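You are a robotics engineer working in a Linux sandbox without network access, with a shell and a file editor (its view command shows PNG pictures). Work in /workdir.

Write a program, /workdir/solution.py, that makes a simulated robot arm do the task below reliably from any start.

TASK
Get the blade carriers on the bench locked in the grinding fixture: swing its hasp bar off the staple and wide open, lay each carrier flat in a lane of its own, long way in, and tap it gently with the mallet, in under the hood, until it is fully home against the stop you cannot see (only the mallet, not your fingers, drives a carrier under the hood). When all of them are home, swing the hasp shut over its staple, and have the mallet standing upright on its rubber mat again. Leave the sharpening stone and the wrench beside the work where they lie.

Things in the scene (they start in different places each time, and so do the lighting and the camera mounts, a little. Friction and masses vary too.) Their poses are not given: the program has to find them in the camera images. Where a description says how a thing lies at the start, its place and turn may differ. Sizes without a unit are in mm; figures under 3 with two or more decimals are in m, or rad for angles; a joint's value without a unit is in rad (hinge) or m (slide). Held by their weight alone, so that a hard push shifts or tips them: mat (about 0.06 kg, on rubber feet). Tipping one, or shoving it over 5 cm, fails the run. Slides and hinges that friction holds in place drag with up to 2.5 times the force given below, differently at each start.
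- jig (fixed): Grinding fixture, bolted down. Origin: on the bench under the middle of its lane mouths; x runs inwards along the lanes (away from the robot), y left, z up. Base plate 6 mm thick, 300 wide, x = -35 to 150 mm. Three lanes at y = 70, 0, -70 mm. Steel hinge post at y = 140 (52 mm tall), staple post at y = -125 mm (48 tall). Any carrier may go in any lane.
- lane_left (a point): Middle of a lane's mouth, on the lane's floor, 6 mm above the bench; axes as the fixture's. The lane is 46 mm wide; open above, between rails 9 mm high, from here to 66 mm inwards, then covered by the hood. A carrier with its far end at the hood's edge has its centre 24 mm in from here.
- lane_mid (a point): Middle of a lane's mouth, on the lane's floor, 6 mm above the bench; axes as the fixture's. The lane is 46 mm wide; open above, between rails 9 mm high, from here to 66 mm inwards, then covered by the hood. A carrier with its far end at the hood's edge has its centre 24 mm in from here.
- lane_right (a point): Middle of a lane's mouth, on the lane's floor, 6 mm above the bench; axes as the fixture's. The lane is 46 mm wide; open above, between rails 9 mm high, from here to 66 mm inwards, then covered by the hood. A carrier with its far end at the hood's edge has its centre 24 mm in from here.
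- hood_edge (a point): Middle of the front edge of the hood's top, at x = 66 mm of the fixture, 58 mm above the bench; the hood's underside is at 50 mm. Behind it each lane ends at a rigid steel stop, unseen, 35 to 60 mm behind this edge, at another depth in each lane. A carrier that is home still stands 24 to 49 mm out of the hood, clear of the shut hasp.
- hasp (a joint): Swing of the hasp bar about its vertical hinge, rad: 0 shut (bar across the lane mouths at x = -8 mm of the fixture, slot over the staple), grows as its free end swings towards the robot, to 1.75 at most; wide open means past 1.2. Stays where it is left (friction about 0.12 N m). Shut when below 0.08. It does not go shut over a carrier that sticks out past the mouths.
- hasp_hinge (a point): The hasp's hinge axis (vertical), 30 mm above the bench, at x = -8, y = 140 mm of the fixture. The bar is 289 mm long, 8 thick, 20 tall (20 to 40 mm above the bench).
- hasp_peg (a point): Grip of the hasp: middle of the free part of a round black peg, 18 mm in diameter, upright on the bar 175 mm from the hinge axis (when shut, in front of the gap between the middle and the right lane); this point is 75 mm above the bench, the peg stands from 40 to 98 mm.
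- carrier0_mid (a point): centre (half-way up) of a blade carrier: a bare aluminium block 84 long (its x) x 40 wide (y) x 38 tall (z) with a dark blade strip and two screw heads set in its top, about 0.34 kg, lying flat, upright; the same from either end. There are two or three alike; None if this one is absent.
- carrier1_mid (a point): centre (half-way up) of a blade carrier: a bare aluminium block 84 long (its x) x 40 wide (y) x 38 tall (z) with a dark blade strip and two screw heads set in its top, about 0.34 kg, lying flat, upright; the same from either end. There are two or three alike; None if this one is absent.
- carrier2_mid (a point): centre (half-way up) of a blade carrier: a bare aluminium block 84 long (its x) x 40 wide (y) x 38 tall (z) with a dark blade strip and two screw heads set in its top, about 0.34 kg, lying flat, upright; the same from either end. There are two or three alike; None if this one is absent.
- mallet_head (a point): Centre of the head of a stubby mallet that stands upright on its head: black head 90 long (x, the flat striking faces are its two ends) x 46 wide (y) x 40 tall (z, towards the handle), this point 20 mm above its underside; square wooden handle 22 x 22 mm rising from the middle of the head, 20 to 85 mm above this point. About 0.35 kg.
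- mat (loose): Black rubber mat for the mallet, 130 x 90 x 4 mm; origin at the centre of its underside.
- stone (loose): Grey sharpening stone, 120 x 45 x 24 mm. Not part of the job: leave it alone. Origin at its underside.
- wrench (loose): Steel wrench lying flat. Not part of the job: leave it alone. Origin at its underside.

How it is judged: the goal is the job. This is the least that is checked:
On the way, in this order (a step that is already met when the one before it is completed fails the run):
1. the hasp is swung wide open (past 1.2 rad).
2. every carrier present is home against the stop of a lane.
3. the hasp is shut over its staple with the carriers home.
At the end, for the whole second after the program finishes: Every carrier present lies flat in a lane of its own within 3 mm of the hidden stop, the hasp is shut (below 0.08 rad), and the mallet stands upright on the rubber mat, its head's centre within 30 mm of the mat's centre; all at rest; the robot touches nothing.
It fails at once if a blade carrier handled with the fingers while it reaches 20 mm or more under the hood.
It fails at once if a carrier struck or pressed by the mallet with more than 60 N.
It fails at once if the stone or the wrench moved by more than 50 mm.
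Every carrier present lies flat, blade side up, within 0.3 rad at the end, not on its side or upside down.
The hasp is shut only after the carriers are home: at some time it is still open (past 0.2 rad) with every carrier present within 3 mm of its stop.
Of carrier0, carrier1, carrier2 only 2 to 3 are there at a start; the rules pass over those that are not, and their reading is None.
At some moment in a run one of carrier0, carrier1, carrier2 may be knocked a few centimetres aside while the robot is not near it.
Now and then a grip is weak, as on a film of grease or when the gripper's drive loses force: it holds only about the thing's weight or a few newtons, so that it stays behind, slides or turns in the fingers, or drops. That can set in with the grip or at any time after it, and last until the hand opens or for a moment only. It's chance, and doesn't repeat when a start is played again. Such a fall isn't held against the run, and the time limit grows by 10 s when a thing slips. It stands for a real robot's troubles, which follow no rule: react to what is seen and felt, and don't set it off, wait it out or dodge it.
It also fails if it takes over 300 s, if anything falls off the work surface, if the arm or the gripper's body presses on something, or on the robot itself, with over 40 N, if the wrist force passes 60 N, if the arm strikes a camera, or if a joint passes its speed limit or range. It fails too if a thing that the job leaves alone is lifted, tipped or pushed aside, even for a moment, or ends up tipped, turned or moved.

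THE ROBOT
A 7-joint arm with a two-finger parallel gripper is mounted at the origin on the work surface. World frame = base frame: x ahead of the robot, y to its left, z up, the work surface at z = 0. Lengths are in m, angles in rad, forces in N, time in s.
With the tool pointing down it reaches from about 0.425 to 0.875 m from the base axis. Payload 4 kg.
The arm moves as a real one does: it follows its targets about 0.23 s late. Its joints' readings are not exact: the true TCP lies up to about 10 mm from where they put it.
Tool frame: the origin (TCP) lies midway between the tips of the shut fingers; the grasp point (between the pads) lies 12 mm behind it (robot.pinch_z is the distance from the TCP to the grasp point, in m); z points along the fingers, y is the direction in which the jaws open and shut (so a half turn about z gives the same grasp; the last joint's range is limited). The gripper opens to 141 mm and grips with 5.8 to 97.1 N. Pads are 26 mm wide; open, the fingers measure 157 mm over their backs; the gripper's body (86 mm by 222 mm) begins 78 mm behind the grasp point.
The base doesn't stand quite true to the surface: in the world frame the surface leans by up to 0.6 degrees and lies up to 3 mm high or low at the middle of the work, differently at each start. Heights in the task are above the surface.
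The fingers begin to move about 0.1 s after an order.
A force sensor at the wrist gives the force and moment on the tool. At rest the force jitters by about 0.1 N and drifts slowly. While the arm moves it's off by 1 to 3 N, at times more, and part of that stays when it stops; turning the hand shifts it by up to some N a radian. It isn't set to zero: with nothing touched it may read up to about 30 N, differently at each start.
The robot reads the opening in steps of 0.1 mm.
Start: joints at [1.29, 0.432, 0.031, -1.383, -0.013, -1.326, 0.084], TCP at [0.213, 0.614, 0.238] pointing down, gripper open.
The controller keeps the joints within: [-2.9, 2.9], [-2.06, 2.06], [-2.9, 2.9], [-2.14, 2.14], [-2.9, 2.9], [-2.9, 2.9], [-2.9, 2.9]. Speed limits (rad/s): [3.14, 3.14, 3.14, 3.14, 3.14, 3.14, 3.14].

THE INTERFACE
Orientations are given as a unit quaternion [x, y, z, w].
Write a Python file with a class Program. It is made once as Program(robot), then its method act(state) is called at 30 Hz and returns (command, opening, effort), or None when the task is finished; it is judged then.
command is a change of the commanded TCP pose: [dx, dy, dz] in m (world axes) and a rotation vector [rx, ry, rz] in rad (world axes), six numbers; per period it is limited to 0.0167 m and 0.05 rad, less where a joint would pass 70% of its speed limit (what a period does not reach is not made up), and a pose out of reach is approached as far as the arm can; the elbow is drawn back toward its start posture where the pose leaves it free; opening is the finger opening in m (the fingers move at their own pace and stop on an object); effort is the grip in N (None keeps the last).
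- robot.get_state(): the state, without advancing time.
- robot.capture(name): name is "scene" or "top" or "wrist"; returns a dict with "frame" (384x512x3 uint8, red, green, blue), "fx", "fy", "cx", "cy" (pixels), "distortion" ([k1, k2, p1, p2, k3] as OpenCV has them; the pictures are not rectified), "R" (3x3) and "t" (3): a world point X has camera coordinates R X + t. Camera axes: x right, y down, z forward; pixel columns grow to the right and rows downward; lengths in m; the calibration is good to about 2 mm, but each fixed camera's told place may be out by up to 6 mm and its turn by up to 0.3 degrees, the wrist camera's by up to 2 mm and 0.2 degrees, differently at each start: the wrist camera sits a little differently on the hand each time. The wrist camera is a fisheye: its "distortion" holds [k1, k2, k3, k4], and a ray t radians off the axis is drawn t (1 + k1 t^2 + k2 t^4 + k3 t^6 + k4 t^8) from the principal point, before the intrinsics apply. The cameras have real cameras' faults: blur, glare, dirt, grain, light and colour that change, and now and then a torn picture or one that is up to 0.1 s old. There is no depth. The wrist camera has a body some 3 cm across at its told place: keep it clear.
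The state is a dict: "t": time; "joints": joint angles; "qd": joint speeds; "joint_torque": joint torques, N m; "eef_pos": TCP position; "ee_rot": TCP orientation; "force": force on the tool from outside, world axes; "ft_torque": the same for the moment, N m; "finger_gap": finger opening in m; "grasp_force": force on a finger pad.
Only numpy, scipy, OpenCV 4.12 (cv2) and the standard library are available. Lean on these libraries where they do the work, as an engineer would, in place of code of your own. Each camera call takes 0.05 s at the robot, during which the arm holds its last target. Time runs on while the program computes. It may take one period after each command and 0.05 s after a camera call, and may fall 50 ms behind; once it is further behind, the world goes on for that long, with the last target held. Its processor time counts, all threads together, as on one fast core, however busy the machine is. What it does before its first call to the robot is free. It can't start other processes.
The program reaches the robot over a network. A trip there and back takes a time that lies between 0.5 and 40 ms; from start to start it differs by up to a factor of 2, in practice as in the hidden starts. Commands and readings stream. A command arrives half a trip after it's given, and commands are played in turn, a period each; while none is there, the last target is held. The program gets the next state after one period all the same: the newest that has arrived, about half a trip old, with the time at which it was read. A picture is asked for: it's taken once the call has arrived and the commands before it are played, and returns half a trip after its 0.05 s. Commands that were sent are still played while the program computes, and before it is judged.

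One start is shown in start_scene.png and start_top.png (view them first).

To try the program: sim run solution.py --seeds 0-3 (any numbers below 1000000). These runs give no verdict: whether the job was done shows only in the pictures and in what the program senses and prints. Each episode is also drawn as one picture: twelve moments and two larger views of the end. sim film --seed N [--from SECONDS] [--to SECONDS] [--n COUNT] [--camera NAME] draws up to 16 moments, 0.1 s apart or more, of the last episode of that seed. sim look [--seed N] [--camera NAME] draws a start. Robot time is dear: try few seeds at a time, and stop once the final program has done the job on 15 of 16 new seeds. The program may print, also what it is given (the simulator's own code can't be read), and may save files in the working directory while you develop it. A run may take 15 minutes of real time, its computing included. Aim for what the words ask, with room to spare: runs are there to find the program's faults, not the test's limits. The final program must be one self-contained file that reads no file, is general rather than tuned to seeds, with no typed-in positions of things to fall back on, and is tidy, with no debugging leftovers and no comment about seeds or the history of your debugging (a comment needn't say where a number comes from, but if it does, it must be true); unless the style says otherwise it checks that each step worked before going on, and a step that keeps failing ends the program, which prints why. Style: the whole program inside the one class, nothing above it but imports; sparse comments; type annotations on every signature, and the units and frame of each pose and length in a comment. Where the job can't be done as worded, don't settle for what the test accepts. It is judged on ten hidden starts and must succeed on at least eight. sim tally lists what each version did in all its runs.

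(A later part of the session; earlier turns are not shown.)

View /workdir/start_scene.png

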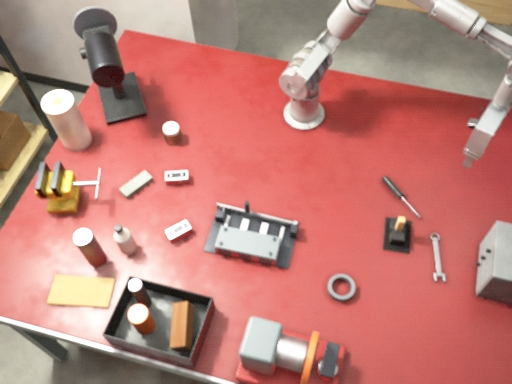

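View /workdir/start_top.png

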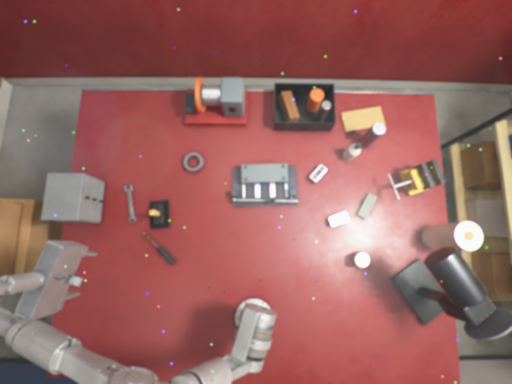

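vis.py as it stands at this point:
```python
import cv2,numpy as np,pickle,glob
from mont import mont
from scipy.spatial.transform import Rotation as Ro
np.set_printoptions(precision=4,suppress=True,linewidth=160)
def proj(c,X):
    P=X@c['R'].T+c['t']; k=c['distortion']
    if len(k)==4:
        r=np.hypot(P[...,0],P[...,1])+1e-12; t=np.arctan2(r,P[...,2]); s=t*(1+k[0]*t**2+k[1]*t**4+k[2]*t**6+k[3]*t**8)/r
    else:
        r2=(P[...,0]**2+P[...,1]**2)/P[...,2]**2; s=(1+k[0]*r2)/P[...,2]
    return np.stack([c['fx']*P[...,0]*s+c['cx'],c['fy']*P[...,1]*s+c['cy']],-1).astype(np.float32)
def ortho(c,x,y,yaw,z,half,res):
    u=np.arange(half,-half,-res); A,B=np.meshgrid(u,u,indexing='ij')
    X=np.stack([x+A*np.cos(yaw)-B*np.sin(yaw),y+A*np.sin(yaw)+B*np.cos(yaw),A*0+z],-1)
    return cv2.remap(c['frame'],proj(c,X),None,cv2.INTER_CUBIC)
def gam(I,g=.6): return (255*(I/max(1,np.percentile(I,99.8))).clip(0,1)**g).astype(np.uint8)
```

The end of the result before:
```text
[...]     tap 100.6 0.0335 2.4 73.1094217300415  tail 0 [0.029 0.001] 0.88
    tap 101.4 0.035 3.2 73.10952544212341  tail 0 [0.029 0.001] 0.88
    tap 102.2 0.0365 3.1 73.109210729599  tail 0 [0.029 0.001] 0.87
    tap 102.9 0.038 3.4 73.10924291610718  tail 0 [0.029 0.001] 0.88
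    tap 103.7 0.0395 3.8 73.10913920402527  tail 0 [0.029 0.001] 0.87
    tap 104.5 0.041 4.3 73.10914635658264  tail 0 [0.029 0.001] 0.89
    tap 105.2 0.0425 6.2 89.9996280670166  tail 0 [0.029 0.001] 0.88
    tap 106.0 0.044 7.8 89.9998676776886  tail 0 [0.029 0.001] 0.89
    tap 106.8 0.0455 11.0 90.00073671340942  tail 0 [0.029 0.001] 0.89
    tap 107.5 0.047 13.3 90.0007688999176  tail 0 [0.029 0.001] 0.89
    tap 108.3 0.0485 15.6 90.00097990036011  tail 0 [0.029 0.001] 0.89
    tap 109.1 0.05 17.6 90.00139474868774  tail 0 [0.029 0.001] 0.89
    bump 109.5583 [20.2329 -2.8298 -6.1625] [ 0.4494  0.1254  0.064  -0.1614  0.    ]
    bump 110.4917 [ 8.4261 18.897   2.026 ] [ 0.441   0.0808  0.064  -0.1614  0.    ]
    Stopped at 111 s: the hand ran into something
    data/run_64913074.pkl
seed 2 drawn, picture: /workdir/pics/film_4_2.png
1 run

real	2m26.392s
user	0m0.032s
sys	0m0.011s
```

View /workdir/pics/film_4_2.png

```bash
cd /workdir; python3 -c "
from vis import *
D,T,J,M=pickle.load(open('data/run_64913074.pkl','rb'))
print([(i,round(c['st']['t'],1)) for i,c in enumerate(D)])
mont([cv2.resize(gam(D[i]['frame'],.8)[40:290,100:420],None,fx=1.6,fy=1.6,interpolation=cv2.INTER_CUBIC) for i in (7,10,19,20,22,23,40,46,-1)],'pics/m.png')
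for s in T:
  if 102.2<s['t']<103.7 or 108.3<s['t']<109.7: print(round(s['t'],2),s['hand'][:3]*1000,s['eef_pos']*1000,s['force'],s['finger_gap'],round(s['grasp_force'],1))
"
```

View /workdir/pics/m.png

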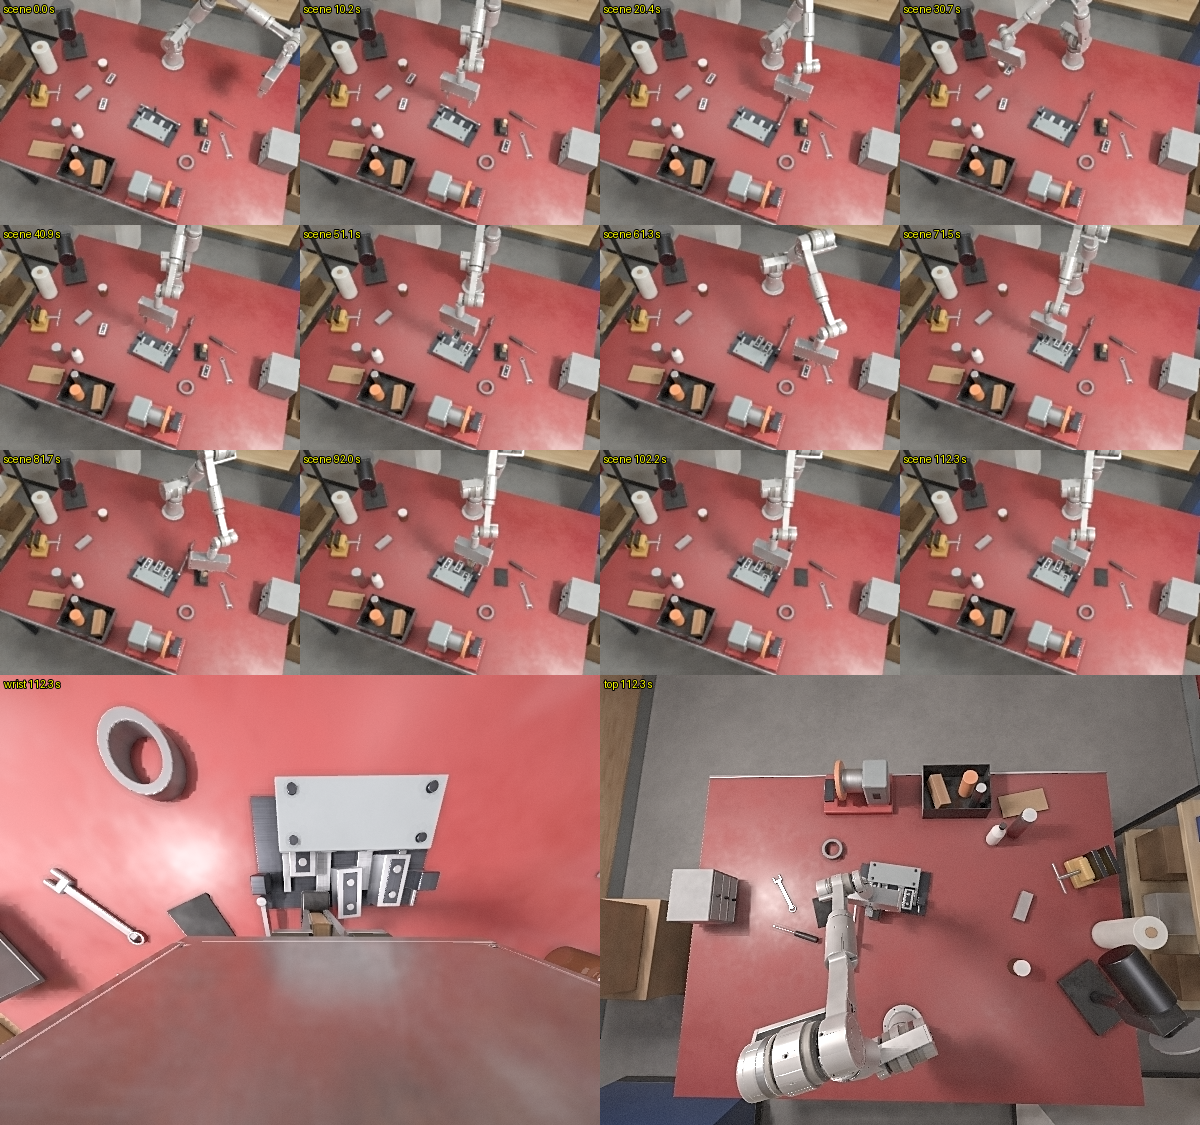

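```text
[(0, 0.0), (1, 0.0), (2, 1.8), (3, 3.4), (4, 4.9), (5, 6.5), (6, 8.0), (7, 10.2), (8, 23.7), (9, 24.8), (10, 34.5), (11, 40.4), (12, 42.4), (13, 43.5), (14, 51.9), (15, 57.4), (16, 59.3), (17, 60.5), (18, 69.2), (19, 74.9), (20, 76.6), (21, 77.8), (22, 82.2), (23, 86.3), (24, 87.2), (25, 88.0), (26, 88.9), (27, 89.8), (28, 90.6), (29, 91.4), (30, 92.2), (31, 92.9), (32, 93.7), (33, 94.5), (34, 95.2), (35, 96.0), (36, 96.8), (37, 97.5), (38, 98.3), (39, 99.1), (40, 99.8), (41, 100.6), (42, 101.4), (43, 102.2), (44, 102.9), (45, 103.7), (46, 104.5), (47, 105.2), (48, 106.0), (49, 106.8), (50, 107.5), (51, 108.3), (52, 109.1)]
102.26 [490.9783 118.623   64.0407] [491.0807 118.5347  63.7676] [ -2.9013  -1.9463 -10.8905] 0.021624 73.1
102.29 [492.5228 118.3716  64.0407] [491.0684 118.5164  63.649 ] [ -2.4414  -2.1881 -11.0614] 0.021624 73.1
102.33 [494.0673 118.1202  64.0407] [491.0282 118.522   63.5376] [ -2.0505  -2.2009 -11.4481] 0.021624 73.1
102.36 [495.2553 117.9268  64.0407] [490.9947 118.4733  63.44  ] [ -1.9019  -2.3155 -11.5853] 0.021624 73.1
102.39 [495.7306 117.8494  64.0407] [490.9646 118.4597  63.4064] [ -1.9144  -2.4456 -11.4729] 0.021624 73.1
102.42 [495.7306 117.8494  64.0407] [491.0187 118.5418  63.423 ] [ -1.721   -2.4372 -11.4493] 0.021624 73.1
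102.46 [495.7306 117.8494  64.0407] [491.0157 118.6822  63.4049] [ -1.6868  -2.0408 -11.3733] 0.021624 73.1
102.49 [495.7306 117.8494  64.0407] [491.0962 118.5926  63.3995] [ -1.8977  -1.8528 -11.4881] 0.021624 73.1
102.53 [495.365  117.9089  64.0407] [491.1188 118.4305  63.421 ] [ -2.8115  -1.782  -11.7331] 0.021624 73.1
102.56 [494.4511 118.0577  64.0407] [491.1407 118.3026  63.5543] [ -3.7477  -1.985  -11.2788] 0.021624 73.1
102.59 [493.263  118.2511  64.0407] [491.4298 118.2232  63.7069] [ -4.2946  -1.9338 -10.1506] 0.021624 73.1
102.62 [492.075  118.4445  64.0407] [491.7244 118.193   63.7726] [ -4.6242  -1.9973 -10.4626] 0.021624 73.1
102.66 [491.1611 118.5932  64.0407] [492.1474 118.1493  63.8598] [ -4.2086  -2.2424 -10.4542] 0.021624 73.1
102.69 [490.7955 118.6527  64.0407] [492.4675 118.1415  63.8488] [ -4.2385  -2.4301 -10.0976] 0.021624 73.1
102.72 [490.7955 118.6527  64.0407] [492.5793 118.1837  63.9294] [ -4.5     -2.2194 -10.3079] 0.021624 73.1
102.76 [490.7955 118.6527  64.0407] [492.586  118.2213  63.9214] [ -4.4069  -2.4365 -10.5915] 0.021624 73.1
102.79 [490.7955 118.6527  64.0407] [492.5912 118.2337  63.9108] [ -4.2102  -2.4409 -10.9766] 0.021624 73.1
102.83 [490.7955 118.6527  64.0407] [492.5768 118.2563  63.9076] [ -4.1808  -2.3607 -10.9438] 0.021624 73.1
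102.86 [490.7955 118.6527  64.0407] [492.6245 118.2828  63.9252] [ -4.1821  -2.1845 -10.8306] 0.021624 73.1
102.89 [490.7955 118.6527  64.0407] [492.6072 118.2831  63.922 ] [ -4.3338  -2.2305 -10.7098] 0.021624 73.1
102.92 [491.2707 118.5754  64.0407] [492.596  118.2967  63.9116] [ -4.5626  -2.2286 -10.5696] 0.021624 73.1
103.03 [492.4588 118.382   64.0407] [492.5148 118.3134  63.6037] [ -3.3004  -2.0473 -10.8207] 0.021624 73.1
103.06 [494.0033 118.1306  64.0407] [492.5443 118.3592  63.4768] [ -3.2217  -2.0146 -11.2601] 0.021624 73.1
103.09 [495.5478 117.8792  64.0407] [492.5218 118.4385  63.3922] [ -2.5219  -1.9612 -11.033 ] 0.021624 73.1
103.12 [496.7358 117.6858  64.0407] [492.4642 118.3535  63.2569] [ -2.3158  -1.9574 -11.1048] 0.021624 73.1
103.16 [497.2111 117.6084  64.0407] [492.4633 118.3838  63.2661] [ -2.572   -1.9167 -10.8333] 0.021624 73.1
103.19 [497.2111 117.6084  64.0407] [492.4926 118.4427  63.2855] [ -2.6466  -2.2626 -11.1317] 0.021624 73.1
103.22 [497.2111 117.6084  64.0407] [492.4753 118.3603  63.2545] [ -2.7434  -2.1161 -11.1456] 0.021624 73.1
103.26 [497.2111 117.6084  64.0407] [492.5046 118.3753  63.2123] [ -3.0622  -1.6806 -10.6819] 0.021624 73.1
103.29 [496.8455 117.6679  64.0407] [492.5537 118.3283  63.2296] [ -3.7909  -1.533  -11.2331] 0.021624 73.1
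103.33 [495.9316 117.8167  64.0407] [492.7085 118.2144  63.3859] [ -3.698   -1.5978 -11.9129] 0.021624 73.1
103.36 [494.7436 118.0101  64.0407] [493.167  118.126   63.7311] [ -3.8831  -1.5707 -11.182 ] 0.021624 73.1
103.39 [493.5555 118.2035  64.0407] [493.6345 118.0804  64.0154] [ -4.6976  -1.8038 -10.1598] 0.021624 73.1
103.42 [492.6416 118.3522  64.0407] [493.913  118.017   64.1102] [ -4.6459  -1.7331 -10.164 ] 0.021624 73.1
103.46 [492.276  118.4118  64.0407] [494.0757 118.0056  64.0987] [ -4.8689  -1.6885 -10.2946] 0.021624 73.1
103.49 [492.276  118.4118  64.0407] [494.163  118.0231  64.1137] [ -4.5691  -1.8225 -10.3655] 0.021624 73.1
103.53 [492.276  118.4118  64.0407] [494.1842 118.0117  64.1319] [ -4.5134  -2.0065 -10.5297] 0.021624 73.1
103.56 [492.276  118.4118  64.0407] [494.1635 118.0259  64.1155] [ -4.5417  -1.9774 -10.4775] 0.021624 73.1
103.59 [492.276  118.4118  64.0407] [494.1895 118.0068  64.1447] [ -4.6039  -2.0809 -10.5166] 0.021624 73.1
103.62 [492.276  118.4118  64.0407] [494.1691 118.0126  64.0961] [ -4.7212  -1.6597 -10.3374] 0.021624 73.1
103.66 [492.276  118.4118  64.0407] [494.1997 118.0342  64.1408] [ -4.9946  -1.8008 -10.3118] 0.021624 73.1
103.69 [492.7513 118.3344  64.0407] [494.205  118.0683  64.1405] [ -4.8854  -1.6297 -10.1285] 0.021624 73.1
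108.39 [502.8224 116.695   64.0407] [496.3388 117.6031  62.7416] [-14.3484   0.6802  -5.8678] 0.021624 90.0
108.42 [504.3669 116.4436  64.0407] [496.3464 117.6177  62.7077] [-14.2627   0.8012  -5.8225] 0.021624 90.0
108.46 [505.9114 116.1922  64.0407] [496.3473 117.5885  62.6954] [-13.8845   0.8309  -6.0449] 0.021624 90.0
108.49 [507.0994 115.9988  64.0407] [496.3541 117.6052  62.7205] [-13.9382   0.7646  -6.2482] 0.021624 90.0
108.53 [507.5747 115.9215  64.0407] [496.3413 117.6155  62.6806] [-13.8123   0.5072  -6.2074] 0.021624 90.0
108.56 [507.5747 115.9215  64.0407] [496.3424 117.5931  62.6955] [-13.8709   0.3547  -6.2502] 0.021624 90.0
108.59 [507.5747 115.9215  64.0407] [496.3985 117.5795  62.6824] [-14.3637   0.6419  -5.9275] 0.021624 90.0
108.62 [507.5747 115.9215  64.0407] [496.345  117.5958  62.631 ] [-14.6506   1.2043  -6.0871] 0.021624 90.0
108.66 [507.2091 115.981   64.0407] [496.3573 117.5766  62.6189] [-16.1677   1.3944  -5.5971] 0.021624 90.0
108.69 [506.2952 116.1297  64.0407] [496.3937 117.518   62.62  ] [-17.2786   1.7465  -4.4393] 0.021624 90.0
108.72 [505.1071 116.3231  64.0407] [496.4103 117.5107  62.5585] [-17.8029   1.8688  -4.8087] 0.021624 90.0
108.76 [503.9191 116.5165  64.0407] [496.4123 117.5232  62.4851] [-18.2348   1.9461  -4.6035] 0.021624 90.0
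108.79 [503.0052 116.6653  64.0407] [496.4384 117.5293  62.4454] [-18.3284   2.0962  -4.3693] 0.021624 90.0
108.83 [502.6396 116.7248  64.0407] [496.4267 117.5513  62.4126] [-18.2369   1.6798  -4.739 ] 0.021624 90.0
108.86 [502.6396 116.7248  64.0407] [496.4116 117.5767  62.4255] [-17.9772   1.3036  -5.005 ] 0.021624 90.0
108.89 [502.6396 116.7248  64.0407] [496.4252 117.531   62.4388] [-18.0112   1.425   -5.0622] 0.021624 90.0
108.92 [502.6396 116.7248  64.0407] [496.4371 117.5481  62.4272] [-17.9203   1.4039  -5.0241] 0.021624 90.0
108.96 [502.6396 116.7248  64.0407] [496.433  117.5274  62.4153] [-18.0947   1.1837  -5.1263] 0.021624 90.0
108.99 [502.6396 116.7248  64.0407] [496.4425 117.521   62.4293] [-17.9657   1.3961  -4.9883] 0.021624 90.0
109.03 [502.6396 116.7248  64.0407] [496.4573 117.5471  62.4177] [-17.8133   1.0983  -5.1382] 0.021624 90.0
109.06 [502.1354 116.8069  64.0407] [496.4342 117.5712  62.4183] [-17.6502   1.0935  -5.3484] 0.021624 90.0
109.16 [500.6856 117.0429  64.0407] [496.4098 117.6015  62.3901] [-16.7669   1.3307  -4.6679] 0.021624 90.0
109.19 [498.385  117.4174  64.0407] [496.3806 117.6052  62.3609] [-16.5851   1.4604  -5.1572] 0.021624 90.0
109.22 [495.3279 117.915   64.0407] [496.3799 117.6016  62.3448] [-15.9182   1.2566  -5.212 ] 0.021624 90.0
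109.26 [491.609  118.5203  64.0407] [496.3731 117.6039  62.2846] [-15.2008   1.1507  -5.2688] 0.021624 90.0
109.29 [487.3228 119.218   64.0407] [496.3133 117.5931  62.2653] [-13.9121   1.1431  -6.3491] 0.021624 90.0
109.33 [482.5639 119.9927  64.0407] [496.3076 117.5948  62.2816] [-12.1563   0.568   -8.3381] 0.021624 90.0
109.36 [477.4268 120.8289  64.0407] [496.2041 117.6416  62.2218] [ -9.531   -0.4531 -10.9516] 0.021624 90.0
109.39 [472.006  121.7113  64.0407] [496.1071 117.7103  62.2484] [ -6.5213  -1.2452 -12.5946] 0.021624 90.0
109.42 [466.3961 122.6244  64.0407] [495.9378 117.8027  62.4827] [ -3.697   -3.0524 -12.4683] 0.021624 90.0
109.46 [460.6917 123.553   64.0407] [495.749  117.816   63.0137] [ -1.4639  -3.5717 -11.5518] 0.021624 90.0
109.49 [454.9873 124.4815  64.0407] [495.3215 117.8026  63.4705] [ -1.2044  -3.3385 -11.7928] 0.021624 90.0
109.53 [449.3775 125.3947  64.0407] [493.7802 117.7437  63.9746] [  1.3268  -0.6659 -11.268 ] 0.021624 90.0
109.56 [454.9873 124.4815  64.0407] [490.5917 118.2794  64.4392] [  3.3771  -2.608  -11.3576] 0.021624 90.0
109.59 [460.6917 123.553   64.0407] [485.1825 119.2736  64.5726] [  0.439   -1.763  -11.2446] 0.021624 90.0
109.62 [466.3961 122.6244  64.0407] [479.1    120.3495  64.3021] [ -0.7536  -1.7368 -11.9733] 0.021624 90.0
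109.66 [472.006  121.7113  64.0407] [473.1181 121.4788  64.2091] [ -1.6818  -2.8931 -12.2126] 0.021624 90.0
109.69 [477.4268 120.8289  64.0407] [466.8114 122.6641  64.2444] [-5.1468 -4.3637 -9.2591] 0.021624 90.0
```

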